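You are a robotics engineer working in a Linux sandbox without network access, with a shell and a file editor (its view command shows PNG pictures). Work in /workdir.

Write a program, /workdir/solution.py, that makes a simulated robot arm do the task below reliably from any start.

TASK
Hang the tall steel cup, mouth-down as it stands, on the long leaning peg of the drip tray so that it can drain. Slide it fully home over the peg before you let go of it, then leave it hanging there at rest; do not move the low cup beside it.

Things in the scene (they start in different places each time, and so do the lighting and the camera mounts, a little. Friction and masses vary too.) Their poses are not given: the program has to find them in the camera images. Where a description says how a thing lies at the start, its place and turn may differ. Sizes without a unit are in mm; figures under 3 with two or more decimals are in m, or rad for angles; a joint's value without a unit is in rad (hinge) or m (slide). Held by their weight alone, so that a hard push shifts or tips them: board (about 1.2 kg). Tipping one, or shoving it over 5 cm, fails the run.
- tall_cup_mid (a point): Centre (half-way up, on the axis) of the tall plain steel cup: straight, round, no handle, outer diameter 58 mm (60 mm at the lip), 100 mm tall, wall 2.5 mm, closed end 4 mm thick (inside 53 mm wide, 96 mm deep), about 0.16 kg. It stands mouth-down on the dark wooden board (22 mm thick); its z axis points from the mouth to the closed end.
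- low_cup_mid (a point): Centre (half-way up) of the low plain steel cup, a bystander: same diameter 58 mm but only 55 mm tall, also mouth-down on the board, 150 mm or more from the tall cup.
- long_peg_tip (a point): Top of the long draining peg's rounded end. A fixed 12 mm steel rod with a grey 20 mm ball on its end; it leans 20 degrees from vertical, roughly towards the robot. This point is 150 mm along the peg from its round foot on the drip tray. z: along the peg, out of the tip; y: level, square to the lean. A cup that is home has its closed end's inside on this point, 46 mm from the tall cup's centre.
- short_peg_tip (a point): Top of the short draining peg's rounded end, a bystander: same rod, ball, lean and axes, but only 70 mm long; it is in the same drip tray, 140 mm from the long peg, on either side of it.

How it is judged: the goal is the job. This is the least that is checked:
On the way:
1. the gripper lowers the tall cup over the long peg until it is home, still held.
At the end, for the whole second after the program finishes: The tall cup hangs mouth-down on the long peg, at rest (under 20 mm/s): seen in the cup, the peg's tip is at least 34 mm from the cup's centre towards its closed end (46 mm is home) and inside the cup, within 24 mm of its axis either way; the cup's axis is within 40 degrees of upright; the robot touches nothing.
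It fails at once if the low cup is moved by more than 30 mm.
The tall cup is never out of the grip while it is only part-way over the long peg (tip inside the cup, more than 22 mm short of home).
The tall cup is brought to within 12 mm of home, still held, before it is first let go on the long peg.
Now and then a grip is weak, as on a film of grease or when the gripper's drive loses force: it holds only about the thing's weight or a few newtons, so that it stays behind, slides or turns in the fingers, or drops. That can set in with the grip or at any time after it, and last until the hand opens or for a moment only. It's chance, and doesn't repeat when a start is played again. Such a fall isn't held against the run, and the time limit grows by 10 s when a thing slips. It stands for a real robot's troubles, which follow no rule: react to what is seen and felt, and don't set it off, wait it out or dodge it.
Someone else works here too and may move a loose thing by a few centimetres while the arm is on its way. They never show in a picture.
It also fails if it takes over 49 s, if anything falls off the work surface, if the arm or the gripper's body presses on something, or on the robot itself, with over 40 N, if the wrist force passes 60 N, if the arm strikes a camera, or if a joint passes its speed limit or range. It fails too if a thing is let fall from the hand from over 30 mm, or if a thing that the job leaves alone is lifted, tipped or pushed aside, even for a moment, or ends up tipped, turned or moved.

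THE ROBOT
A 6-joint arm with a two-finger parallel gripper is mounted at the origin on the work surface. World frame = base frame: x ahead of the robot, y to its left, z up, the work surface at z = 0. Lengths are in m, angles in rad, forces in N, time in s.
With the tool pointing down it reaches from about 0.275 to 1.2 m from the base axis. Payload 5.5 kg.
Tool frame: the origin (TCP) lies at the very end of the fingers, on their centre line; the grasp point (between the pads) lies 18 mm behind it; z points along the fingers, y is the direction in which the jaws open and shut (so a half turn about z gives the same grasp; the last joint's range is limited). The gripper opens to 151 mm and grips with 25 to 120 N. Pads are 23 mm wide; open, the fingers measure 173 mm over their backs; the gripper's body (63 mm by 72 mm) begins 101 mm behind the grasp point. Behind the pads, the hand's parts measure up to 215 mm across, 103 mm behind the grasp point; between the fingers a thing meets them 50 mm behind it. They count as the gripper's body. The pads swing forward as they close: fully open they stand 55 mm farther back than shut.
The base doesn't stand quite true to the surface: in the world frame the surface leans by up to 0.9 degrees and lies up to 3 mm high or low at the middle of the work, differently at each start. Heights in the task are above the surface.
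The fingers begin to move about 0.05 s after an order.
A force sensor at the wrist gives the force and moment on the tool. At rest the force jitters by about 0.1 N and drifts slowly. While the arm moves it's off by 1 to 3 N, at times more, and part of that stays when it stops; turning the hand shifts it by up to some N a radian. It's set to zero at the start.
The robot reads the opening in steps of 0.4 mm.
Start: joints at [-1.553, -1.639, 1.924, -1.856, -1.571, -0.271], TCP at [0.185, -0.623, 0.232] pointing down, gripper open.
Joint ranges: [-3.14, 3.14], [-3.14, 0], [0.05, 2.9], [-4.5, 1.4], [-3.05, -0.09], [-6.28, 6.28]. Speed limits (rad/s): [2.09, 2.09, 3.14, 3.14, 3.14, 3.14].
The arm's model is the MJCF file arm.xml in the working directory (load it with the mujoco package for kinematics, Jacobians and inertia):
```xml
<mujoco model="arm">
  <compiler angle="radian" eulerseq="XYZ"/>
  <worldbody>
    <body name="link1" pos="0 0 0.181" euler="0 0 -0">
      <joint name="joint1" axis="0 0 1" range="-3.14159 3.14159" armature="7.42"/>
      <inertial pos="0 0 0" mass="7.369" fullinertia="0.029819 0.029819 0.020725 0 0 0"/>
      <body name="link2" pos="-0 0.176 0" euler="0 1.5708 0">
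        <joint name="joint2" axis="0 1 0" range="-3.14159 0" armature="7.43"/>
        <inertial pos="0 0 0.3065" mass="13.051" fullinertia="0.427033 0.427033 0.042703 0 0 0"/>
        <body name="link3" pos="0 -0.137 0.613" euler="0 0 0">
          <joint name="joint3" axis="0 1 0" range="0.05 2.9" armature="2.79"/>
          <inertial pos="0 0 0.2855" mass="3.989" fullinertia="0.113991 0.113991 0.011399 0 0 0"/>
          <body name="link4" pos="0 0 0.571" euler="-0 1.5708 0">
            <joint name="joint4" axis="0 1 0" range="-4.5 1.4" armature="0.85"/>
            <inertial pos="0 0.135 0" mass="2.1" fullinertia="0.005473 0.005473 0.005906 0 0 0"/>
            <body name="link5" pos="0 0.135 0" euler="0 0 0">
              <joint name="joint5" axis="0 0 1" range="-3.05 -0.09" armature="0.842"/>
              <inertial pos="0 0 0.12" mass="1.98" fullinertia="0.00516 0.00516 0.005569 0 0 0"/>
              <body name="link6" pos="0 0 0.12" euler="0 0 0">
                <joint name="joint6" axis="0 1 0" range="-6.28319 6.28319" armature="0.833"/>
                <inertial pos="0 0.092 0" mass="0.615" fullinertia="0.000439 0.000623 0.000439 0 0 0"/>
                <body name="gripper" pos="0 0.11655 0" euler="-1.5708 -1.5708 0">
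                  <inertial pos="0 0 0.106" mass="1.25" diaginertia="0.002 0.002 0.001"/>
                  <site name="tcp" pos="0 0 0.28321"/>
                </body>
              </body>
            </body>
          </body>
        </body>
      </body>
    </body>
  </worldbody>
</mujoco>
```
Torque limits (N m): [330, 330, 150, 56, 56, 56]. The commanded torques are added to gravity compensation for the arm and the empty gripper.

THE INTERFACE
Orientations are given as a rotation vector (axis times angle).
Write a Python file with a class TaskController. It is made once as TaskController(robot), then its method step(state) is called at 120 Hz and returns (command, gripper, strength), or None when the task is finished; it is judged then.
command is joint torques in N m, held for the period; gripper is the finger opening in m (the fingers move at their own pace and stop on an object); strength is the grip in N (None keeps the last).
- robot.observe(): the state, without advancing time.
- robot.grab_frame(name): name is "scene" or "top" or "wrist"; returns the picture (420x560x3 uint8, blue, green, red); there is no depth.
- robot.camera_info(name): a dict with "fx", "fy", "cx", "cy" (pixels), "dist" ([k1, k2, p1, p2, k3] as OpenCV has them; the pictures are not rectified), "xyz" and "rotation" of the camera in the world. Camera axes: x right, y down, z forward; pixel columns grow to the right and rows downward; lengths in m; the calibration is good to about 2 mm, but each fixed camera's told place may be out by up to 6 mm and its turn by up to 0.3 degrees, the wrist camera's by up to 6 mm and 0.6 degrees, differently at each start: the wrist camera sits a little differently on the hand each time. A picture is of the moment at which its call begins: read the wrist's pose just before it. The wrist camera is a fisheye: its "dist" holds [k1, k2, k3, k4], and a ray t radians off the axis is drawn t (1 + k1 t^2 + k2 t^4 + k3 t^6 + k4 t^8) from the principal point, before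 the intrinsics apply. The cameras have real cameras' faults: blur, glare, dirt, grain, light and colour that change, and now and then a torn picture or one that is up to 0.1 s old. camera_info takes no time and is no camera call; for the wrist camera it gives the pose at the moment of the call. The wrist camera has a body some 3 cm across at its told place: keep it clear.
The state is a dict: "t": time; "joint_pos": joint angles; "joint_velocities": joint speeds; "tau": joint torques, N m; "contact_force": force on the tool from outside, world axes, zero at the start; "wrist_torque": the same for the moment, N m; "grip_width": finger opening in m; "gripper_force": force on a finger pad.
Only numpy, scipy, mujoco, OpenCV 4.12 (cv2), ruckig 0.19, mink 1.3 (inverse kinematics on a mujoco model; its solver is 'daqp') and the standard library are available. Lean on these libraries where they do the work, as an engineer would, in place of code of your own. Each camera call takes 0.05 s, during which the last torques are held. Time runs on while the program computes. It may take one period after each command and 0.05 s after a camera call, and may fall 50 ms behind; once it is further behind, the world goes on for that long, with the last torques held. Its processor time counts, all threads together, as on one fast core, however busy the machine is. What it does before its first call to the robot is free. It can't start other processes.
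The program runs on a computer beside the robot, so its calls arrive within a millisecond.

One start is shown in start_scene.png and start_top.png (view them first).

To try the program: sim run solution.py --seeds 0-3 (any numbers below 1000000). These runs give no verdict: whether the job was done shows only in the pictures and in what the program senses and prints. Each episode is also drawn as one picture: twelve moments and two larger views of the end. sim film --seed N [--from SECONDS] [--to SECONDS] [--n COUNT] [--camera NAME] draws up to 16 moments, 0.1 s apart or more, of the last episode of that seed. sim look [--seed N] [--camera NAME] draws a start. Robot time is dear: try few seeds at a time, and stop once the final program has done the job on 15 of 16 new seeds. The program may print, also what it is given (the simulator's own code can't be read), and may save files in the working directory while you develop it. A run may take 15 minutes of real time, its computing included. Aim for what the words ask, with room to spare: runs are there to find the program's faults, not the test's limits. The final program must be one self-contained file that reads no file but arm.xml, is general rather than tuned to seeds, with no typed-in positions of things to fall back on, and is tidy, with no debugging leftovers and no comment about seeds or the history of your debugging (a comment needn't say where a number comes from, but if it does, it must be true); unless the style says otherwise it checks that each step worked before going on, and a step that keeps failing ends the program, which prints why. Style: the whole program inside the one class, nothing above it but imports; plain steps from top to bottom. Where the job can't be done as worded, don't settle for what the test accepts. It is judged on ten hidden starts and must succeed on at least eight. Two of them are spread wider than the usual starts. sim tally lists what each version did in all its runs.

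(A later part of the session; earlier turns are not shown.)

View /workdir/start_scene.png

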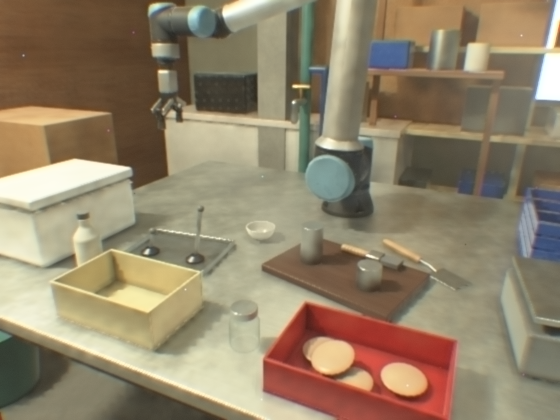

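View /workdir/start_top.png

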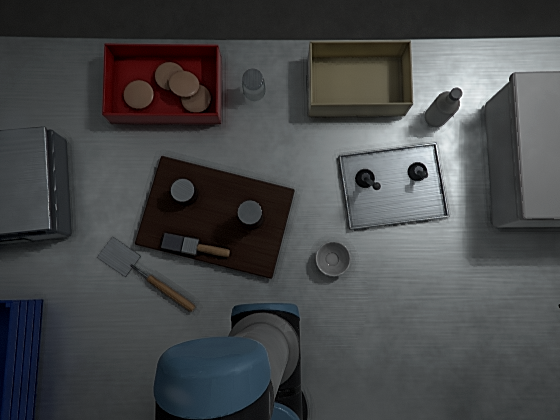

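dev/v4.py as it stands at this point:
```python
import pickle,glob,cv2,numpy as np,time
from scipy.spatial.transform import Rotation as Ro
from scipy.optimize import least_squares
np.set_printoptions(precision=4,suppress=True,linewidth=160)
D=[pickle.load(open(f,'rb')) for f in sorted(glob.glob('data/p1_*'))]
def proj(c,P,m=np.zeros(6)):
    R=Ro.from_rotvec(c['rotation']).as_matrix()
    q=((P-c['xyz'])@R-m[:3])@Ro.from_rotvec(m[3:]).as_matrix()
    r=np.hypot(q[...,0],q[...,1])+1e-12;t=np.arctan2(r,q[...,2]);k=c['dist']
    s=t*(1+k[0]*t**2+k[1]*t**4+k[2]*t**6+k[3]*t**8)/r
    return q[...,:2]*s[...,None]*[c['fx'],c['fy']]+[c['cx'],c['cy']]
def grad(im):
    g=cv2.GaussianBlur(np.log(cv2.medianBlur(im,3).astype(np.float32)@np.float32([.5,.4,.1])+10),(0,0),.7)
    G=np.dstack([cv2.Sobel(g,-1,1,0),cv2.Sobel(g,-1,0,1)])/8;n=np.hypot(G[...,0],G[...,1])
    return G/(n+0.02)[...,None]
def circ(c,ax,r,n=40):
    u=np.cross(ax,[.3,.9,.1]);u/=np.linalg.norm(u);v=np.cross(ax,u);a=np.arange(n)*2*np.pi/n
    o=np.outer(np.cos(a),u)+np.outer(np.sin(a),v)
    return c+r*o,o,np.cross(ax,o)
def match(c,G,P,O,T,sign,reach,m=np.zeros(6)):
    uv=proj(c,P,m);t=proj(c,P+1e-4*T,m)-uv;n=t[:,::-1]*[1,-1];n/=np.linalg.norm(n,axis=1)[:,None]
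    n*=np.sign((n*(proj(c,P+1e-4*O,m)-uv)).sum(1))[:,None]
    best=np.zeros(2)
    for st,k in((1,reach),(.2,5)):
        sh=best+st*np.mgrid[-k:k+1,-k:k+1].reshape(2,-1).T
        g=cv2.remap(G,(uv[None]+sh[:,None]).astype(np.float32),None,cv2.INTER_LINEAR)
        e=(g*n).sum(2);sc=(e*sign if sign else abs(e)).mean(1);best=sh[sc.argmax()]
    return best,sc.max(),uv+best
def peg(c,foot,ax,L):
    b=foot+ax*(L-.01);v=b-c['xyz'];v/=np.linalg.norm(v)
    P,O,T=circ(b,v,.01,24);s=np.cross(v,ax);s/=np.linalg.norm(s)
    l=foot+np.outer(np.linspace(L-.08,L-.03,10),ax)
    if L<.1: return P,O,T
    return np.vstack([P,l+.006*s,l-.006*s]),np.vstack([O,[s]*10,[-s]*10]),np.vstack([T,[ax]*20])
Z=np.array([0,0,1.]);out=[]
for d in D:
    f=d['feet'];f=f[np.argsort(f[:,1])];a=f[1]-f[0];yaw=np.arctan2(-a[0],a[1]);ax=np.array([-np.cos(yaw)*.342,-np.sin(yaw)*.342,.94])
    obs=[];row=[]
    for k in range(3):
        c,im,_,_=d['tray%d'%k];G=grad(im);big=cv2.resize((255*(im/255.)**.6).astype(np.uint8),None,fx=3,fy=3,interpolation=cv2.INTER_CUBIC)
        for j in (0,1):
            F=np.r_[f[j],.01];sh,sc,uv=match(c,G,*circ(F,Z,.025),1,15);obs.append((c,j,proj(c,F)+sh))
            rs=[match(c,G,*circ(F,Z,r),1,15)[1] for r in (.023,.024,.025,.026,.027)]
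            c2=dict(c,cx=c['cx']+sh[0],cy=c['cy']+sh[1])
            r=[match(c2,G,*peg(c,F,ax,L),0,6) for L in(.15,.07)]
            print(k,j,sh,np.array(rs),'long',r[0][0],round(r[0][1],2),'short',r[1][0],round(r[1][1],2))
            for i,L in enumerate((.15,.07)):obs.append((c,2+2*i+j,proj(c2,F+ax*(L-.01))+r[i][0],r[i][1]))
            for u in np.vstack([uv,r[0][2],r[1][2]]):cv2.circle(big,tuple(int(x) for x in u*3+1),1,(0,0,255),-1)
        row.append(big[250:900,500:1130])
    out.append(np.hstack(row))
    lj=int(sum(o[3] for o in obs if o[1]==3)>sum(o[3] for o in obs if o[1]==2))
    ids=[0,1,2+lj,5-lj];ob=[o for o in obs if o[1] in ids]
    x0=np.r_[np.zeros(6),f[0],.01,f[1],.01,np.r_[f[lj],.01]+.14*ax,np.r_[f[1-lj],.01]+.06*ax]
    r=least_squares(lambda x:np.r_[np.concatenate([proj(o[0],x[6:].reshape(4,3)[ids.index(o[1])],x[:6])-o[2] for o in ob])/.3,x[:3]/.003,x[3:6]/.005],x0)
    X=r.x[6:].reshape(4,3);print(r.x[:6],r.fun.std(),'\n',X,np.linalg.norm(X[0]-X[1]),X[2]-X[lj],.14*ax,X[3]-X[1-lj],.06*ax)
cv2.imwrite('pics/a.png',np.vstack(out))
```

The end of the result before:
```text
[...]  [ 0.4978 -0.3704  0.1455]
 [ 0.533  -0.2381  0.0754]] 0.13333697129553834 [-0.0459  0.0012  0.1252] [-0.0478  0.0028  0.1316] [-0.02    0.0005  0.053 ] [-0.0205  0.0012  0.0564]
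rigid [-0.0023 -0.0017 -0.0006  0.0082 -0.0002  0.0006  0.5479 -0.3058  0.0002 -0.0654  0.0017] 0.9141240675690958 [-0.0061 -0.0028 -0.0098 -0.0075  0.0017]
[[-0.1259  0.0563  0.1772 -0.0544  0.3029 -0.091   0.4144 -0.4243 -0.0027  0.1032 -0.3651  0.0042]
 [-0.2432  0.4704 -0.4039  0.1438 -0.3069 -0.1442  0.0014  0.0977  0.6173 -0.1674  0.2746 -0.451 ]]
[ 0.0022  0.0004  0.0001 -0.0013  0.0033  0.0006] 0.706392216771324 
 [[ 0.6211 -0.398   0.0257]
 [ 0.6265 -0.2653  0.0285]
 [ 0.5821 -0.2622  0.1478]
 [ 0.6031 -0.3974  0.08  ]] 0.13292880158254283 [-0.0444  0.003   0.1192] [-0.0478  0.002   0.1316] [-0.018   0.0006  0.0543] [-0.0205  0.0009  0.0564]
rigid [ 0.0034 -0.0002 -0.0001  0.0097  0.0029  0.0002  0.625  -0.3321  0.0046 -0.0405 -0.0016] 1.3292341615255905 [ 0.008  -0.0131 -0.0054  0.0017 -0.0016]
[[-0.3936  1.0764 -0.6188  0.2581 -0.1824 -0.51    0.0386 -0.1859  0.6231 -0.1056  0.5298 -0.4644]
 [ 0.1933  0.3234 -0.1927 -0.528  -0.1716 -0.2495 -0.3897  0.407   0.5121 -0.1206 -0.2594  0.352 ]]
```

```bash
cd /workdir; python - <<'E'
s=open('dev/v4.py').read()
s=s.replace("cv2.imwrite('pics/a.png',np.vstack(out))","")
s=s.replace("            print(k,j","            0 and print(k,j").replace(";print(r.x[:6]",";0 and print(r.x[:6]")
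s+='''
    def model(x):
        yaw=x[3];a=np.array([-np.sin(yaw),np.cos(yaw),0]);ax=np.array([-np.cos(yaw)*.342,-np.sin(yaw)*.342,.94])
        F=[x[:3]-.07*a,x[:3]+.07*a];return np.array(F+[F[lj]+.14*ax+[0,0,x[4]],F[1-lj]+.06*ax+[0,0,x[4]]])
    x0=np.r_[np.zeros(6),f.mean(0),.01,yaw,0,0]
    def res(x,fs): return np.r_[np.concatenate([proj(dict(o[0],fx=o[0]['fx']*(1+x[11]),fy=o[0]['fy']*(1+x[11])),model(x[6:])[ids.index(o[1])],x[:6])-o[2] for o in ob])/.3,x[:3]/.01,x[3:6]/.02,x[11]/fs]
    r=least_squares(res,x0,args=(1e-5,));print('rigid',r.x,r.fun.std())
    for k in('board','cup0','cup1'):
        c,im,_,_=d[k];G=grad(im)
        for j in(0,1):
            F=model(r.x[6:])[j];sh,sc,_=match(c,G,*circ(F,Z,.025),1,6,r.x[:6]);print(k,sh,round(sc,2),end='; ')
            if sc>.6:ob.append((c,j,proj(c,F,r.x[:6])+sh))
    print()
    for fs in(1e-5,.03):r=least_squares(res,x0,args=(fs,));print('  more',r.x,r.fun.std())
'''
exec(s)
E
```

```text
rigid [-0.0029 -0.002  -0.0007  0.0059  0.0068  0.0038  0.5463 -0.2249  0.0105 -0.6562 -0.0025 -0.    ] 1.1181066189000588
board [-1.6 -0.8] 0.82; board [-1.2 -0.4] 0.82; cup0 [-1.2 -1. ] 0.78; cup0 [-1.2 -0.4] 0.84; cup1 [-1.6 -0.6] 0.81; cup1 [-1.2 -0.4] 0.78; 
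  more [-0.0045 -0.0019 -0.0007  0.0071  0.011   0.0063  0.5462 -0.2248  0.0081 -0.6581 -0.0011 -0.    ] 1.0990736396074372
  more [-0.0035 -0.0015 -0.0005  0.0055  0.0084  0.0065  0.5462 -0.2248  0.0117 -0.6581 -0.0018 -0.0071] 1.0747756410297498
rigid [-0.0025 -0.0009 -0.0003  0.0108  0.0002  0.0012  0.5479 -0.3058 -0.0007 -0.0663  0.0024 -0.    ] 0.8224183353952593
board [0.4 0.8] 0.79; board [0.6 0.8] 0.79; cup0 [0.2 1.6] 0.79; cup0 [0.6 1.2] 0.78; cup1 [0.4 0.8] 0.8; cup1 [0.4 0.6] 0.76; 
  more [-0.002  -0.0009 -0.0004  0.0105 -0.0006 -0.0033  0.548  -0.3058  0.0003 -0.0628  0.0018  0.    ] 0.8187305615065116
  more [-0.0022 -0.001  -0.0004  0.0107 -0.0001 -0.0033  0.548  -0.3058 -0.0003 -0.0627  0.0019  0.0012] 0.817660579738175
rigid [ 0.0032  0.0011  0.0004  0.0135  0.0034 -0.0001  0.625  -0.3322  0.0035 -0.0396 -0.0006  0.    ] 1.2311892060072287
board [-0.2 -0.6] 0.82; board [-0.4 -0.4] 0.78; cup0 [ 0.  -0.8] 0.75; cup0 [-0.4 -0.4] 0.8; cup1 [-0.4 -0.2] 0.8; cup1 [-0.2  0. ] 0.73; 
  more [ 0.0033  0.0013  0.0005  0.0141  0.0031  0.0018  0.625  -0.3322  0.003  -0.0406 -0.0002  0.    ] 1.1014267381020961
  more [ 0.0029  0.0013  0.0005  0.0149  0.004   0.0016  0.625  -0.3322  0.0018 -0.0403  0.0002  0.0024] 1.0970097348137433
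```

```bash
cd /workdir; cat > solution.py <<'E'
import itertools
from types import SimpleNamespace

import cv2
import mink
import mujoco
import numpy as np
import ruckig
from scipy.optimize import least_squares
from scipy.spatial.transform import Rotation


class TaskController:
    """Hangs the tall cup on the long peg of the drip tray.

    The job is the generator `job`, which yields one command per control period.
    A cup's pose is (centre of its closed end, axis from the mouth to that end).
    """

    PERIOD = 1 / 120
    UP = np.array([0.0, 0.0, 1.0])

    # Things (m, rad).
    CUP_RADIUS, CUP_HEIGHT, CUP_END = 0.029, 0.100, 0.004
    TALL_TOP, LOW_TOP = 0.122, 0.077
    LONG_PEG, SHORT_PEG, PEG_GAP, PEG_LEAN = 0.150, 0.070, 0.140, np.radians(20)
    BALL_RADIUS, ROD_RADIUS, FOOT_RADIUS, FOOT_HEIGHT = 0.010, 0.006, 0.026, 0.004

    # Hand (m, N).
    OPEN, GRIP_FORCE = 0.151, 60.0
    GRASP_DEPTH = 0.054

    def __init__(self, robot):
        cv2.setNumThreads(1)
        self.robot = robot
        self.model = mujoco.MjModel.from_xml_path("arm.xml")
        self.model.opt.gravity[:] = 0
        self.data = mujoco.MjData(self.model)
        self.ik = mink.Configuration(self.model)
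        self.ik_task = mink.FrameTask("tcp", "site", 1.0, 1.0)
        self.integral = np.zeros(6)
        self.opening = self.OPEN
        self.mount = np.zeros(6)
        self.forces = []
        self.steps = self.job()

    def step(self, state):
        self.state = state
        self.forces = self.forces[-11:] + [state["contact_force"]]
        try:
            return next(self.steps, None)
        except RuntimeError as reason:
            print(f"Giving up at {state['t']:.1f} s: {reason}")
            return None

    # ------------------------------------------------------------------ the job

    def job(self):
        self.ik.update(self.state["joint_pos"])
        self.pos, self.rot = self.tool_pose(self.ik.data)

        feet, cup_guess = yield from self.overview()
        yield from self.measure_peg(feet)
        cup = yield from self.find_tall_cup(cup_guess)
        yield from self.grasp(cup)
        held = yield from self.cup_in_hand()
        yield from self.move(self.pos + 0.025 * self.UP, speed=0.1)
        held = yield from self.cup_in_hand()
        yield from self.move(np.r_[self.pos[:2], self.tip[2] + 0.08])
        rot = self.tool_down(self.tray_yaw, -self.PEG_LEAN)
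        home = self.tip + self.CUP_END * self.lean - rot @ held[0]
        yield from self.move(home + 0.12 * self.lean, rot)
        held = yield from self.cup_in_hand()
        home = self.tip + self.CUP_END * self.lean - rot @ held[0]
        hit = yield from self.move(home + 0.012 * self.lean, speed=0.08, guard=8.0)
        yield from self.wait(0.2)
        hit2 = yield from self.move(home - 0.012 * self.lean, speed=0.015, guard=3.0)
        print("home", hit, hit2, (self.pos - home) @ self.lean)
        held = yield from self.cup_in_hand()
        yield from self.release()
        view = yield from self.look("wrist")
        yield from self.move(self.pos + 0.08 * self.lean)
        for _ in range(4):
            view = yield from self.look("wrist")
            print(self.fit_end(view, self.tip, self.UP, 25, np.arange(-0.02, 0.021, 0.01), 0.3))
            yield from self.wait(0.2)

    def overview(self):
        """Rough places of the pegs' feet and of the cups, from the top camera."""
        for _ in range(4):
            view = yield from self.look("top")
            area = (0.2, 1.0, -0.7, 0.7)
            dark = self.find_discs(view, area, self.FOOT_HEIGHT, self.FOOT_RADIUS, 1)
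            cups = self.find_discs(view, area, (self.TALL_TOP + self.LOW_TOP) / 2, self.CUP_RADIUS, -1)
            pairs = [(a[0] + b[0], a[1], b[1]) for a, b in itertools.combinations(dark, 2)
                     if abs(np.linalg.norm(a[1] - b[1]) - self.PEG_GAP) < 0.010]
            if pairs and cups:
                feet = max(pairs, key=lambda pair: pair[0])[1:]
                return sorted(feet, key=lambda foot: foot[1]), cups
        raise RuntimeError("the top camera shows no drip tray or no cup")

    def measure_peg(self, feet):
        """Finds the long peg, and the wrist camera's mounting error, from three sides."""
        across = feet[1] - feet[0]
        tray = np.r_[(feet[0] + feet[1]) / 2, np.arctan2(-across[0], across[1])]
        views = []
        for turn in (-1.4, 0.0, 1.4):
            yield from self.move(np.r_[tray[:2], 0.2], self.tool_down(tray[3] + turn))
            views.append((yield from self.look("wrist")))
        self.fit_tray(views, tray)

    def find_tall_cup(self, guesses):
        middle = np.mean([place for _, place in guesses[:2]], axis=0)
        yield from self.move(np.r_[middle[:2], 0.22], self.tool_down(0))
        view = yield from self.look("wrist")
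        area = (middle[0] - 0.12, middle[0] + 0.25, middle[1] - 0.25, middle[1] + 0.25)
        for score, place in self.find_discs(view, area, self.TALL_TOP, self.CUP_RADIUS, -1)[:3]:
            top, axis, score2 = self.fit_end(view, place, self.UP, 4, np.arange(-0.06, 0.03, 0.01), 0.01)
            print("cand", score, place, top, score2)
            if score2 > 0.5 and abs(top[2] - self.TALL_TOP) < 0.02:
                return top
        raise RuntimeError("no tall cup")

    def grasp(self, top):
        for height in (0.03, -self.GRASP_DEPTH):
            yield from self.move(top + height * self.UP)
            view = yield from self.look("wrist")
            top, axis, score = self.fit_end(view, top, self.UP, 30, np.arange(-0.01, 0.011, 0.01), 0.01)
            print("cup", top, score)
        yield from self.move(top - self.GRASP_DEPTH * self.UP)
        self.opening = 0.0
        yield from self.wait_for_fingers()

    def release(self):
        self.opening = self.OPEN
        yield from self.wait_for_fingers()

    def cup_in_hand(self):
        view = yield from self.look("wrist")
        top, axis, score = self.fit_end(view, self.pos - self.GRASP_DEPTH * self.rot[:, 2], -self.rot[:, 2],
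                                        15, np.arange(-0.04, 0.021, 0.01), 0.2)
        held = self.rot.T @ (top - self.pos), self.rot.T @ axis
        print("held", self.state["t"], held, score, self.state["grip_width"], self.state["gripper_force"])
        return held

    # ------------------------------------------------------------------- vision

    def look(self, name):
        """Takes a picture at rest; returns it with its edges and the camera's pose."""
        yield from self.wait(0.12)
        yield self.servo(damped=False)
        info = self.robot.camera_info(name)
        picture = self.robot.grab_frame(name)
        self.state = self.robot.observe()
        return self.make_view(name, info, picture)

    def make_view(self, name, info, picture):
        wrist = name == "wrist"
        picture = cv2.medianBlur(picture, 3) if wrist else picture
        shade = np.log(picture.astype(np.float32) @ np.float32([0.5, 0.4, 0.1]) + 10)
        return SimpleNamespace(wrist=wrist, info=info, picture=picture, shade=shade, edges=self.edges(shade, 0.7),
                               xyz=info["xyz"], rot=Rotation.from_rotvec(info["rotation"]).as_matrix())

    @staticmethod
    def edges(shade, blur):
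        """Brightness gradient, saturating so that faint and strong edges count nearly alike."""
        shade = cv2.GaussianBlur(shade, (0, 0), blur)
        gx, gy = cv2.Sobel(shade, -1, 1, 0, scale=1 / 8), cv2.Sobel(shade, -1, 0, 1, scale=1 / 8)
        size = cv2.magnitude(gx, gy) + 0.02
        return cv2.merge([gx / size, gy / size])

    def camera_pose(self, view, mount=None):
        if not view.wrist:
            return view.xyz, view.rot
        mount = self.mount if mount is None else mount
        return view.xyz + view.rot @ mount[:3], view.rot @ cv2.Rodrigues(mount[3:])[0]

    def project(self, view, points, mount=None):
        """Pixels of world points."""
        xyz, rot = self.camera_pose(view, mount)
        info, k = view.info, view.info["dist"]
        local = (points - xyz) @ rot
        radius = np.hypot(local[..., 0], local[..., 1]) + 1e-12
        if view.wrist:
            t = np.arctan2(radius, local[..., 2])
            drawn = t * np.polyval([k[3], k[2], k[1], k[0], 1], t * t)
        else:
            t = radius / local[..., 2]
            drawn = t * np.polyval([k[4], k[1], k[0], 1], t * t)
        return local[..., :2] * (drawn / radius)[..., None] * [info["fx"], info["fy"]] + [info["cx"], info["cy"]]

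    def find_discs(self, view, area, height, radius, sign, cell=0.002):
        """(score, centre) of level discs at a height, best first; sign is 1 for dark, -1 for bright."""
        x, y = np.meshgrid(np.arange(area[0], area[1], cell), np.arange(area[2], area[3], cell))
        points = np.dstack([x, y, np.full_like(x, height)])
        plan = cv2.remap(view.shade, self.project(view, points).astype(np.float32), None, cv2.INTER_LINEAR,
                         borderMode=cv2.BORDER_REPLICATE)
        gx, gy = cv2.split(self.edges(plan, 1.0))
        n = int(radius / cell) + 4
        v, u = np.mgrid[-n:n + 1, -n:n + 1]
        distance = np.hypot(u, v) + 1e-9
        ring = np.exp(-0.5 * ((distance - radius / cell) / 0.8) ** 2)
        ring *= sign / ring.sum() / distance
        score = cv2.filter2D(gx, -1, ring * u) + cv2.filter2D(gy, -1, ring * v)
        peaks = (score == cv2.dilate(score, np.ones((15, 15)))) & (score > 0.3)
        return sorted(zip(score[peaks], points[peaks]), key=lambda disc: -disc[0])[:8]

    @staticmethod
    def circle(centre, axis, radius, count=48):
        """Outline (points, outward directions, tangents) of a circle."""
        u = np.cross(axis, np.eye(3)[np.argmin(abs(axis))])
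        u /= np.linalg.norm(u)
        angles = np.arange(count) * 2 * np.pi / count
        outward = np.outer(np.cos(angles), u) + np.outer(np.sin(angles), np.cross(axis, u))
        return centre + radius * outward, outward, np.cross(axis, outward)

    def peg_outline(self, view, ball, lean):
        """Outline of a peg's ball and of the rod just below it."""
        sight = self.unit(ball - view.xyz)
        side = self.unit(np.cross(sight, lean))
        rod = ball - np.outer(np.linspace(0.02, 0.07, 10), lean)
        points, outward, tangents = self.circle(ball, sight, self.BALL_RADIUS, 24)
        return (np.vstack([points, rod + self.ROD_RADIUS * side, rod - self.ROD_RADIUS * side]),
                np.vstack([outward, [side] * 10, [-side] * 10]), np.vstack([tangents, [lean] * 20]))

    def draw(self, view, outline):
        """An outline's pixels and outward normals."""
        points, outward, tangents = outline
        pixels, along, out = self.project(view, np.stack([points, points + 1e-4 * tangents, points + 1e-4 * outward]))
        normals = self.unit((along - pixels)[:, ::-1] * [1, -1])
        return pixels, normals * np.sign((normals * (out - pixels)).sum(1))[:, None]

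    @staticmethod
    def edge_strength(view, pixels, normals):
        edges = cv2.remap(view.edges, pixels.astype(np.float32), None, cv2.INTER_LINEAR)
        return edges[..., 0] * normals[:, 0] + edges[..., 1] * normals[:, 1]

    def match(self, view, outline, reach, sign=0, start=(0.0, 0.0)):
        """(score, pixel shift) that best lays an outline on the edges; sign 0 takes either contrast."""
        pixels, normals = self.draw(view, outline)
        shift = np.array(start)
        for spacing, n in ((1.5, int(reach / 1.5)), (0.25, 5)):
            shifts = shift + spacing * np.mgrid[-n:n + 1, -n:n + 1].reshape(2, -1).T
            strength = self.edge_strength(view, pixels + shifts[:, None], normals)
            scores = (sign * strength if sign else abs(strength)).mean(1)
            shift = shifts[scores.argmax()]
        return scores.max(), shift

    def tray_points(self, tray):
        """The two feet and the direction of the lean, for a tray at (x, y, z, yaw)."""
        rot = self.tool_down(tray[3], -self.PEG_LEAN)
        return tray[:3] + np.outer([0.5, -0.5], self.PEG_GAP * rot[:, 1]), -rot[:, 2]

    def fit_tray(self, views, tray):
        feet, lean = self.tray_points(tray)
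        rise = self.LONG_PEG - self.BALL_RADIUS
        seen = [[], []]
        for view, (index, foot) in itertools.product(views, enumerate(feet)):
            score, shift = self.match(view, self.circle(foot, self.UP, self.FOOT_RADIUS), 18, 1)
            ball = foot + rise * lean
            ball_score, ball_shift = self.match(view, self.peg_outline(view, ball, lean), 8, 0, shift)
            seen[index].append((view, score, self.project(view, foot) + shift,
                                ball_score, self.project(view, ball) + ball_shift))
        evidence = [np.mean([sighting[3] for sighting in peg]) for peg in seen]
        long = int(np.argmax(evidence))

        def misfit(x):
            feet, lean = self.tray_points(x[6:])
            errors = [x[:3] / 0.004, x[3:6] / 0.008, [(x[8] - self.FOOT_HEIGHT) / 0.004]]
            for index, peg in enumerate(seen):
                for view, score, pixel, ball_score, ball_pixel in peg:
                    errors.append((self.project(view, feet[index], x[:6]) - pixel) * score / 0.3)
                    if index == long:
                        ball = feet[index] + rise * lean
                        errors.append((self.project(view, ball, x[:6]) - ball_pixel) * ball_score / 0.3)
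            return np.concatenate(errors)

        fit = least_squares(misfit, np.r_[self.mount, tray], loss="soft_l1", f_scale=2.0, x_scale=0.01, max_nfev=20)
        feet, self.lean = self.tray_points(fit.x[6:])
        self.mount, self.tray_yaw = fit.x[:6], fit.x[9]
        self.tip = feet[long] + self.LONG_PEG * self.lean
        print("tray", evidence, fit.x, fit.fun.std(), self.tip)

    def fit_end(self, view, centre, axis, reach, heights, tilt_spread):
        """(centre, axis, score) of a cup's closed end.

        It is sought within `reach` pixels of `centre`, at `heights` from there towards the camera.
        """
        xyz, _ = self.camera_pose(view)
        toward = (xyz - centre) / ((xyz - centre) @ axis)
        guesses = [centre + height * toward for height in heights]
        matches = [self.match(view, self.circle(guess, axis, self.CUP_RADIUS), reach) for guess in guesses]
        best = int(np.argmax([score for score, _ in matches]))
        centre, shift = guesses[best], matches[best][1]
        ring, outward, tangents = self.circle(np.zeros(3), axis, self.CUP_RADIUS)
        tilts = np.array([outward[0], tangents[0]])

        def turn(x):
            return cv2.Rodrigues(x[3:] @ tilts)[0]

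        def outline(x):
            rot = turn(x).T
            return centre + x[:3] + ring @ rot, outward @ rot, tangents @ rot

        x = np.zeros(5)
        for span in (4.0, 2.5, 1.5):
            pixels, normals = self.draw(view, outline(x))
            offsets = np.arange(-span, span + 0.1, 0.25)
            line = pixels + shift + offsets[:, None, None] * normals
            strength = abs(self.edge_strength(view, line, normals)) * (1 - 0.15 * (offsets[:, None] / span) ** 2)
            found, weight = line[strength.argmax(0), np.arange(len(pixels))], strength.max(0)
            x = least_squares(lambda x: np.r_[((self.project(view, outline(x)[0]) - found) * normals).sum(1) * weight,
                                              x[3:] / tilt_spread],
                              x, loss="soft_l1", f_scale=0.5, x_scale=[0.01] * 3 + [0.3] * 2, max_nfev=8).x
            shift = np.zeros(2)
        pixels, normals = self.draw(view, outline(x))
        return centre + x[:3], turn(x) @ axis, abs(self.edge_strength(view, pixels[None], normals)).mean()

    # ------------------------------------------------------------------- motion

    @staticmethod
    def unit(vectors):
        return vectors / np.linalg.norm(vectors, axis=-1, keepdims=True)

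    @staticmethod
    def tool_pose(data):
        return data.site_xpos[0].copy(), data.site_xmat[0].reshape(3, 3).copy()

    @staticmethod
    def tool_down(yaw, pitch=0.0):
        """Fingers down, the camera towards `yaw`; a positive pitch leans the hand that way."""
        return Rotation.from_euler("ZYX", [yaw, pitch, np.pi]).as_matrix()

    def force(self, samples=12):
        return np.mean(self.forces[-samples:], axis=0)

    def servo(self, velocity=np.zeros(6), acceleration=np.zeros(6), damped=True):
        """Computed-torque command. A torque that will be held for long leaves out the noisy damping."""
        self.data.qpos[:], self.data.qvel[:] = self.state["joint_pos"], velocity
        mujoco.mj_forward(self.model, self.data)
        inertia = np.zeros((6, 6))
        mujoco.mj_fullM(self.model, self.data, inertia)
        error = self.ik.q - self.state["joint_pos"]
        bound = np.array([25, 25, 20, 6, 6, 6])
        self.integral = np.clip(self.integral + inertia @ error * 4000 * self.PERIOD, -bound, bound)
        feedback = 900 * error + 55 * damped * (velocity - self.state["joint_velocities"])
        torque = inertia @ (acceleration + feedback) + self.data.qfrc_bias + self.integral
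        return torque, self.opening, self.GRIP_FORCE

    def wait(self, seconds):
        end = self.state["t"] + seconds
        while self.state["t"] < end:
            yield self.servo()

    def wait_for_fingers(self):
        yield from self.wait(0.1)
        for _ in range(40):
            before = self.state["grip_width"]
            yield from self.wait(0.1)
            if abs(self.state["grip_width"] - before) < 0.0006:
                return

    def move(self, pos, rot=None, speed=0.4, guard=15.0):
        """Moves the tool straight to a pose. Stops and returns True if the force changes by `guard`."""
        yield self.servo()
        start_pos, start_rot, start_force = self.pos, self.rot, self.force()
        turn = np.zeros(3) if rot is None else Rotation.from_matrix(rot @ start_rot.T).as_rotvec()
        twist = np.r_[pos - start_pos, turn]
        length = max(np.linalg.norm(twist[:3]), 0.22 * np.linalg.norm(turn), 1e-4)
        twist /= length
        plan, path = ruckig.InputParameter(1), ruckig.Trajectory(1)
        plan.target_position, plan.max_velocity, plan.max_acceleration, plan.max_jerk = [length], [speed], [1.2], [10]
        ruckig.Ruckig(1).calculate(plan, path)
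        jacobian, elapsed, touched = np.zeros((6, 6)), 0.0, False
        while elapsed < path.duration:
            elapsed += self.PERIOD
            s, ds, dds = path.at_time(min(elapsed, path.duration))
            if not touched and np.linalg.norm(self.force(3) - start_force) > guard:
                plan.current_position, plan.current_velocity, plan.current_acceleration = s, ds, dds
                plan.control_interface = ruckig.ControlInterface.Velocity
                plan.max_acceleration, plan.max_jerk = [4.0], [150.0]
                ruckig.Ruckig(1).calculate(plan, path)
                elapsed, touched = 0.0, True
            self.pos = start_pos + s[0] * twist[:3]
            self.rot = cv2.Rodrigues(s[0] * twist[3:])[0] @ start_rot
            self.ik_task.set_target(mink.SE3.from_rotation_and_translation(mink.SO3.from_matrix(self.rot), self.pos))
            self.ik.integrate_inplace(mink.solve_ik(self.ik, [self.ik_task], 1.0, "daqp", 1e-9), 1.0)
            mujoco.mj_jacSite(self.model, self.ik.data, jacobian[:3], jacobian[3:], 0)
            rates = np.linalg.solve(jacobian, twist)
            yield self.servo(rates * ds[0], rates * dds[0])
        return touched
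E
cat > dev/hook.py <<'E'

import pickle, os
np.set_printoptions(precision=4,suppress=True,linewidth=200)
Base=TaskController
class TaskController(Base):
    def __init__(s,robot):
        s.rec=[];s.log=[];Base.__init__(s,robot)
    def make_view(s,name,info,picture):
        s.rec.append(dict(name=name,info=info,picture=picture,t=s.state['t'],pos=s.pos,rot=s.rot,mount=s.mount,w=s.state['grip_width']))
        return Base.make_view(s,name,info,picture)
    def step(s,st):
        try: r=Base.step(s,st)
        except Exception:
            s.dump();raise
        s.log.append(np.r_[st['t'],s.pos,st['contact_force'],st['wrist_torque'],st['grip_width'],st['gripper_force'],s.data.site_xpos[0]])
        if r is None: s.dump()
        return r
    def dump(s):
        tag='%d'%(abs(s.rec[0]['info']['xyz'].sum())*1e6%1e6)
        pickle.dump(dict(rec=s.rec,log=np.array(s.log),tip=getattr(s,'tip',None),lean=getattr(s,'lean',None)),open('data/r_%s.pkl'%tag,'wb'));print('TAG',tag)
E
cat > dev/run.sh <<'E'
cd /workdir; cat solution.py dev/hook.py $2 > dev/dbg.py; sim run dev/dbg.py --seeds $1
E
cat > dev/show.py <<'E'
import pickle,sys,cv2,numpy as np
d=pickle.load(open('data/r_%s.pkl'%sys.argv[1],'rb'));a=int(sys.argv[2]) if len(sys.argv)>2 else 0
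t=[]
for i,r in list(enumerate(d['rec']))[a:a+16]:
    im=(255*(r['picture']/255.)**.7).astype(np.uint8);cv2.putText(im,'%d t=%.1f'%(i,r['t']),(5,20),0,.7,(0,255,255),2);t.append(im)
while len(t)%4:t.append(0*t[0])
cv2.imwrite('pics/a.png',np.vstack([np.hstack(t[i:i+4]) for i in range(0,len(t),4)]))
E
sh dev/run.sh 0
```

```text
seed 0: stopped at 15.46 s: the force at the wrist passed 60 N (15.46 s, 0.08 s of it while the program computed)
  peaks (forces smoothed over 0.04 s; joint_speed as a share of its limit): {'wrist_N': 80.79, 'joint_speed': 0.58}
  printed:
    tray [np.float64(0.7205665475462841), np.float64(0.3216616643638435)] [-0.0021 -0.0008  0.0018  0.0115  0.0046  0.0024  0.5464 -0.2245  0.006  -0.6539] 0.8795488848703891 [ 0.4631 -0.2489  0.147 ]
    cand 0.9130554 [0.774 0.3   0.122] [0.7696 0.2954 0.1337] 0.9402568103585711
    cup [0.7397 0.2645 0.146 ] 0.44325602806065884
    cup [0.7341 0.2577 0.133 ] 0.40401404980218225
    held 10.6417 (array([-0.0133, -0.0093, -0.0152]), array([-0.0832,  0.0696, -0.9941])) 0.47690756802207024 -0.0 0.0
    held 11.2833 (array([ 0.0003, -0.0099, -0.0319]), array([-0.2258, -0.0769, -0.9711])) 0.4676723454766409 0.0 0.0
    held 14.1667 (array([ 0.0016,  0.0085, -0.0813]), array([ 0.1316, -0.1188, -0.9842])) 0.5028158800222285 0.0 0.0
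seed 0 drawn, picture: /workdir/pics/film_19_0.png
1 run
```

View /workdir/pics/film_19_0.png

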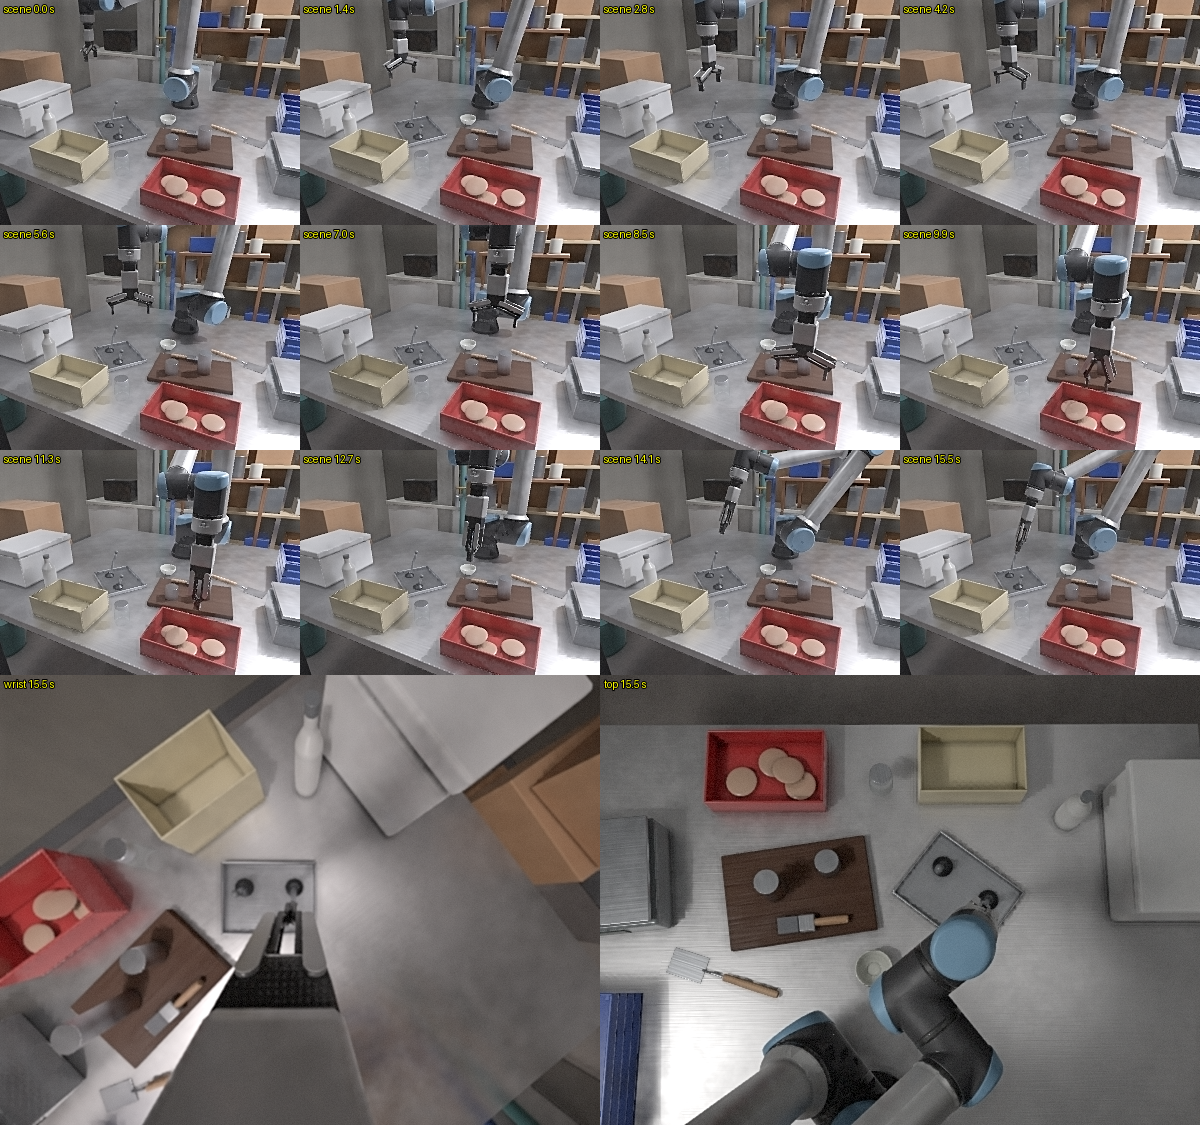

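```bash
cd /workdir; cat > dev/v5.py <<'E'
import pickle,glob,cv2,numpy as np,time,sys
sys.path.insert(0,'.')
from solution import TaskController as T
np.set_printoptions(precision=3,suppress=True,linewidth=160)
s=T(None)
def tint(v,P):
    p=cv2.remap(cv2.blur(v.picture,(3,3)),s.project(v,P)[None].astype(np.float32),None,cv2.INTER_LINEAR)[0].astype(float)+5
    m=np.median(v.picture[::4,::4].reshape(-1,3).astype(float)[:,2:]/(v.picture[::4,::4].reshape(-1,3)[:,:1]+.1))
    return np.log(p[:,2]/p[:,0]/m)
def rep(v,c):
    return '%s %.2f in %.2f out %s'%(c[1][:2],c[0],np.median(tint(v,s.circle(c[1],s.UP,.018)[0])),np.percentile(tint(v,s.circle(np.r_[c[1][:2],.022],s.UP,.05)[0]),[40,70]))
for f in sorted(glob.glob('data/p0_*')):
    d=pickle.load(open(f,'rb'));v=s.make_view('top',d['top'][0],d['top'][1][0]);print(f)
    for c in s.find_discs(v,(.2,1,-.7,.7),.1,.029,-1)[:5]:print('   ',rep(v,c))
for f in sorted(glob.glob('data/p1_*')):
    d=pickle.load(open(f,'rb'));v=s.make_view('wrist',*d['board'][:2]);print(f)
    for c in s.find_discs(v,(.4,.85,-.2,.5),.122,.029,-1)[:6]:
        t0=time.time();r=s.fit_end(v,c[1],s.UP,5,np.arange(-.06,.03,.01),.01);print('   ',rep(v,c),r[0],r[2],time.time()-t0)
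E
python dev/v5.py
```

```text
data/p0_1799213888697.pkl
    [0.518 0.19 ] 0.91 in -0.02 out [0.34  0.362]
    [0.504 0.04 ] 0.90 in -0.03 out [0.332 0.347]
    [0.776 0.318] 0.59 in 0.39 out [0.776 1.048]
    [0.368 0.286] 0.51 in 0.01 out [0.012 0.314]
    [0.796 0.21 ] 0.51 in 0.40 out [0.693 1.011]
data/p0_1799213889355.pkl
    [0.54  0.252] 0.92 in -0.04 out [0.146 0.394]
    [0.588 0.112] 0.87 in -0.04 out [0.084 0.279]
    [ 0.344 -0.014] 0.55 in 0.05 out [0.006 0.047]
    [ 0.69  -0.458] 0.51 in 0.00 out [-0.003 -0.001]
    [0.776 0.318] 0.49 in 0.37 out [0.377 0.969]
data/p0_1799213904145.pkl
    [0.622 0.214] 0.93 in 0.01 out [0.482 0.553]
    [0.51 0.04] 0.92 in -0.00 out [0.542 0.611]
    [ 0.328 -0.018] 0.53 in 0.03 out [-0.013  0.017]
    [0.79 0.33] 0.52 in 0.40 out [0.452 0.905]
    [0.818 0.216] 0.51 in 0.42 out [0.443 0.974]
data/p0_1799213904842.pkl
    [0.666 0.154] 0.90 in 0.02 out [0.292 0.356]
    [0.582 0.278] 0.88 in 0.01 out [0.143 0.222]
    [0.774 0.308] 0.58 in 0.35 out [0.279 0.495]
    [0.898 0.086] 0.54 in 0.01 out [0.012 0.068]
    [ 0.378 -0.016] 0.52 in 0.09 out [-0.005  0.089]
data/p0_1799213904969.pkl
    [0.602 0.096] 0.92 in -0.05 out [0.447 0.465]
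    [0.576 0.292] 0.90 in -0.05 out [0.428 0.44 ]
    [0.782 0.31 ] 0.61 in 0.38 out [0.593 1.053]
    [ 0.774 -0.51 ] 0.57 in 0.01 out [-0.004  0.   ]
    [0.656 0.252] 0.53 in 0.02 out [0.096 0.436]
data/p0_1799213905122.pkl
    [0.55  0.094] 0.91 in -0.00 out [0.453 0.489]
    [0.578 0.266] 0.91 in -0.00 out [0.234 0.403]
    [ 0.686 -0.486] 0.63 in 0.04 out [-0.006 -0.   ]
    [ 0.714 -0.518] 0.61 in 0.05 out [-0.009 -0.004]
    [ 0.352 -0.042] 0.52 in 0.07 out [0.003 0.054]
data/p0_1799213909331.pkl
    [0.468 0.108] 0.91 in -0.01 out [0.425 0.475]
    [0.786 0.31 ] 0.60 in 0.37 out [0.688 0.995]
    [ 0.746 -0.486] 0.53 in 0.03 out [0.   0.01]
    [0.506 0.332] 0.52 in -0.01 out [0.435 0.482]
    [0.77  0.164] 0.51 in 0.40 out [0.373 0.489]
data/p0_1799213910505.pkl
    [0.568 0.292] 0.95 in -0.05 out [0.962 1.088]
    [0.58  0.178] 0.94 in -0.04 out [0.9   1.041]
    [0.78  0.304] 0.61 in 0.44 out [0.638 1.355]
    [0.766 0.178] 0.58 in 0.44 out [0.471 0.763]
    [0.806 0.194] 0.55 in 0.45 out [0.969 1.485]
data/p0_1799213910871.pkl
    [0.58  0.118] 0.94 in 0.02 out [0.44  0.522]
    [0.556 0.02 ] 0.93 in 0.02 out [0.539 0.617]
    [0.752 0.25 ] 0.61 in 0.81 out [0.396 0.776]
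    [0.77  0.312] 0.59 in 0.38 out [0.395 0.746]
    [0.804 0.2  ] 0.55 in 0.37 out [0.426 0.665]
data/p0_1799213911070.pkl
    [0.484 0.124] 0.93 in -0.05 out [0.322 0.485]
    [ 0.472 -0.026] 0.92 in -0.06 out [0.431 0.5  ]
    [ 0.692 -0.46 ] 0.61 in 0.02 out [-0.009  0.008]
    [ 0.72 -0.49] 0.48 in 0.01 out [-0.007  0.009]
    [0.776 0.318] 0.47 in 0.34 out [0.367 0.831]
data/p0_1799213914307.pkl
    [0.574 0.162] 0.93 in -0.04 out [0.449 0.474]
    [0.59  0.306] 0.91 in -0.04 out [0.471 0.49 ]
    [ 0.656 -0.462] 0.57 in 0.03 out [-0.001  0.007]
    [0.78  0.306] 0.55 in 0.41 out [0.554 1.027]
    [ 0.374 -0.026] 0.52 in 0.05 out [0.    0.033]
data/p0_1799213915288.pkl
    [0.456 0.216] 0.86 in -0.01 out [0.119 0.136]
    [0.558 0.   ] 0.69 in -0.01 out [0.156 0.177]
    [0.76  0.312] 0.46 in 0.22 out [0.24  0.363]
    [0.794 0.198] 0.45 in 0.27 out [0.307 0.43 ]
    [ 0.726 -0.44 ] 0.43 in 0.02 out [0.    0.005]
data/p1_1799214025016.pkl
    [0.77 0.3 ] 0.91 in 0.28 out [0.289 0.78 ] [0.766 0.295 0.134] 0.9398498554939622 0.015772342681884766
    [0.522 0.244] 0.90 in -0.08 out [0.18  0.216] [0.527 0.241 0.135] 0.9375647818820264 0.013065099716186523
    [0.592 0.118] 0.75 in -0.05 out [0.324 0.354] [0.584 0.112 0.083] 0.9425674304542296 0.010827302932739258
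    [0.762 0.186] 0.69 in 0.28 out [0.309 0.7  ] [0.759 0.184 0.133] 0.7224280586102391 0.013097286224365234
    [0.792 0.208] 0.65 in 0.31 out [0.347 0.758] [0.794 0.208 0.12 ] 0.7036177795418982 0.011920928955078125
    [0.808 0.24 ] 0.61 in 0.30 out [0.331 0.759] [0.807 0.238 0.127] 0.5897439359403124 0.013493061065673828
data/p1_1799214040949.pkl
    [0.494 0.036] 0.87 in -0.00 out [0.291 0.323] [0.493 0.034 0.119] 0.9226489932131399 0.013327598571777344
    [0.77  0.282] 0.84 in 0.27 out [0.24  0.406] [0.769 0.28  0.125] 0.8770670735424843 0.010925531387329102
    [0.792 0.194] 0.66 in 0.32 out [0.432 0.497] [0.79  0.192 0.126] 0.6600345981087155 0.01264047622680664
    [0.62  0.202] 0.65 in -0.01 out [0.019 0.115] [0.615 0.215 0.075] 0.9288771234891549 0.014292478561401367
    [0.762 0.168] 0.64 in 0.31 out [0.146 0.327] [0.76  0.167 0.127] 0.6927067476130411 0.012960195541381836
    [0.81  0.222] 0.63 in 0.32 out [0.33  0.424] [0.809 0.222 0.123] 0.6626701419492799 0.011404752731323242
data/p1_1799214041287.pkl
    [0.754 0.284] 0.91 in 0.38 out [0.381 0.941] [0.753 0.281 0.125] 0.9366314135386555 0.015490055084228516
    [0.514 0.18 ] 0.89 in -0.02 out [0.153 0.219] [0.514 0.181 0.119] 0.9266288659588134 0.01321101188659668
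    [0.75  0.172] 0.64 in 0.37 out [0.115 0.384] [0.747 0.171 0.124] 0.6768980618606362 0.013072013854980469
    [0.522 0.044] 0.63 in -0.03 out [0.243 0.28 ] [0.509 0.037 0.076] 0.9351456343957834 0.013972282409667969
    [0.78  0.196] 0.47 in 0.35 out [0.722 0.92 ] [0.777 0.193 0.129] 0.402113403609664 0.014545679092407227
    [0.44  0.494] 0.42 in -0.06 out [-0.046 -0.027] [0.397 0.591 0.035] 0.5254774790662915 0.012765884399414062
```

```bash
cd /workdir; python - <<'E'
s=open('solution.py').read()
def rep(a,b):
    global s
    assert a in s,a
    s=s.replace(a,b)
rep('''            cups = self.find_discs(view, area, (self.TALL_TOP + self.LOW_TOP) / 2, self.CUP_RADIUS, -1)
''','''            cups = self.find_cups(view, area, (self.TALL_TOP + self.LOW_TOP) / 2)
''')
i=s.index('    def find_tall_cup');j=s.index('    def grasp')
s=s[:i]+'''    def find_tall_cup(self, guesses):
        middle = np.mean(guesses[:2], axis=0)
        yield from self.move(np.r_[middle[:2] - [0.05, 0], 0.22], self.tool_down(0))
        view = yield from self.look("wrist")
        area = (middle[0] - 0.15, middle[0] + 0.2, middle[1] - 0.27, middle[1] + 0.27)
        for place in self.find_cups(view, area, self.TALL_TOP)[:3]:
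            top, axis, score2 = self.fit_end(view, place, self.UP, 5, np.arange(-0.06, 0.03, 0.01), 0.01)
            print("cand", place, top, score2)
            if score2 > 0.5 and abs(top[2] - self.TALL_TOP) < 0.022:
                return top
        raise RuntimeError("no tall cup")

'''+s[j:]
rep('''    @staticmethod
    def circle(''','''    def warmth(self, view, points):
        """Log of red over blue at world points, against the grey of the picture as a whole."""
        colours = cv2.remap(cv2.blur(view.picture, (3, 3)), self.project(view, points)[None].astype(np.float32),
                            None, cv2.INTER_LINEAR)[0] + 5.0
        whole = view.picture[::6, ::6] + 5.0
        return np.log(colours[:, 2] / colours[:, 0] / np.median(whole[..., 2] / whole[..., 0]))

    def find_cups(self, view, area, height):
        """Centres of the grey discs that stand over the brown board, best first."""
        cups = []
        for _, centre in self.find_discs(view, area, height, self.CUP_RADIUS, -1):
            end = np.median(self.warmth(view, self.circle(centre, self.UP, 0.018)[0]))
            around = self.warmth(view, self.circle(np.r_[centre[:2], self.BOARD_TOP], self.UP, 0.05)[0])
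            if end < 0.14 and np.percentile(around, 75) > max(end, 0) + 0.08:
                cups.append(centre)
        return cups

    @staticmethod
    def circle(''')
rep("TALL_TOP, LOW_TOP = 0.122, 0.077","BOARD_TOP, TALL_TOP, LOW_TOP = 0.022, 0.122, 0.077")
rep("key=lambda disc: -disc[0])[:8]","key=lambda disc: -disc[0])[:12]")
rep("speed=0.4, guard=15.0","speed=0.4, guard=np.inf")
i=s.index('        jacobian, elapsed, touched');j=s.index('            self.pos = start_pos + s')
s=s[:i]+'''        jacobian = np.zeros((6, 6))
        for elapsed in np.arange(self.PERIOD, path.duration + self.PERIOD, self.PERIOD):
            if np.linalg.norm(self.force(2) - start_force) > guard:
                self.ik.update(self.state["joint_pos"])
                self.pos, self.rot = self.tool_pose(self.ik.data)
                return True
            s, ds, dds = path.at_time(min(elapsed, path.duration))
'''+s[j:]
rep("        return touched","        return False")
rep('''speed=0.08, guard=8.0)''','''speed=0.04, guard=6.0)''')
rep('''        held = yield from self.cup_in_hand()
        yield from self.move(self.pos + 0.025''','''        assert self.state["grip_width"] > 0.05
        held = yield from self.cup_in_hand()
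        yield from self.move(self.pos + 0.025''')
open('solution.py','w').write(s)
E
sh dev/run.sh 0-1
```

```text
seed 0: ran (22.14 s, 0.08 s of it while the program computed)
  peaks (forces smoothed over 0.04 s; joint_speed as a share of its limit): {'wrist_N': 13.72, 'joint_speed': 0.58}
  printed:
    tray [np.float64(0.7205665475462841), np.float64(0.3216616643638435)] [-0.0021 -0.0008  0.0018  0.0115  0.0046  0.0024  0.5464 -0.2245  0.006  -0.6539] 0.8795488848703891 [ 0.4631 -0.2489  0.147 ]
    cand [0.528 0.244 0.122] [0.5296 0.2423 0.1291] 0.9372198295395355
    cup [0.5286 0.2425 0.1258] 0.9342635356351622
    cup [0.5269 0.2423 0.1239] 0.9047349484232475
    held 9.7 (array([-0.0005,  0.    , -0.0511]), array([ 0.0095,  0.057 , -0.9983])) 0.8754981766099229 0.05609 64.0815216411238
    held 10.3417 (array([-0.0011,  0.0004, -0.051 ]), array([-0.0002,  0.0581, -0.9983])) 0.8495297829903464 0.05609 63.38651922033932
    held 13.0083 (array([-0.0026, -0.    , -0.0478]), array([ 0.0057,  0.0842, -0.9964])) 0.6559953293749273 0.05609 63.37230996116887
    home False True -0.009259828737056176
    held 17.6083 (array([-0.0024, -0.0001, -0.0483]), array([ 0.0023,  0.0683, -0.9977])) 0.76827676525062 0.05609 63.639138083608486
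    (array([ 0.4653, -0.2519,  0.1449]), array([ 0.1045, -0.0425,  0.9936]), np.float64(0.6722881547804311))
    (array([ 0.4653, -0.2519,  0.1457]), array([ 0.1267, -0.0306,  0.9915]), np.float64(0.675376177182604))
    (array([ 0.4653, -0.2519,  0.1447]), array([ 0.096 , -0.0376,  0.9947]), np.float64(0.6716902375113439))
    (array([ 0.4652, -0.2519,  0.1446]), array([ 0.0868, -0.0346,  0.9956]), np.float64(0.6750071319988264))
    TAG 591879
seed 1: ran (22.14 s, 0.1 s of it while the program computed)
  peaks (forces smoothed over 0.04 s; joint_speed as a share of its limit): {'wrist_N': 9.68, 'joint_speed': 0.59}
  printed:
    tray [np.float64(0.3146524576101457), np.float64(0.7788878259458635)] [ 0.0025  0.0009 -0.0008  0.0126  0.0047  0.0007  0.6243 -0.3321  0.003  -0.0479] 1.076088214186049 [ 0.5764 -0.2597  0.1439]
    cand [0.519 0.176 0.122] [0.5177 0.1771 0.1187] 0.9293337471520222
    cup [0.5166 0.1764 0.1186] 0.9266154961535221
    cup [0.5153 0.1765 0.1188] 0.9152357566939727
    held 9.85 (array([-0.0003, -0.001 , -0.0515]), array([ 0.0209,  0.0444, -0.9988])) 0.808500036707609 0.055735 39.17105630971491
    held 10.4917 (array([-0.0006, -0.0011, -0.0513]), array([ 0.019 ,  0.0475, -0.9987])) 0.7643229327050651 0.055735 32.89156621322036
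    held 13.0417 (array([-0.0018, -0.0018, -0.0481]), array([ 0.0236,  0.0801, -0.9965])) 0.7654551379304765 0.055735 32.877401816658676
    home False True -0.008648477463680491
    held 17.6 (array([-0.0014, -0.0017, -0.0502]), array([ 0.0235,  0.0743, -0.997 ])) 0.6805563743927943 0.055735 33.029009881429374
    (array([ 0.5797, -0.2609,  0.1432]), array([0.0491, 0.0011, 0.9988]), np.float64(0.8656978927725669))
    (array([ 0.5798, -0.2609,  0.1433]), array([0.064 , 0.0049, 0.9979]), np.float64(0.8659380949036507))
    (array([ 0.5797, -0.2609,  0.1436]), array([0.0456, 0.0181, 0.9988]), np.float64(0.8665430734418887))
    (array([ 0.5796, -0.2609,  0.1432]), array([0.0381, 0.0112, 0.9992]), np.float64(0.8666281031856856))
    TAG 635231
seed 0 drawn, picture: /workdir/pics/film_21_0.png
seed 1 drawn, picture: /workdir/pics/film_21_1.png
2 run
```

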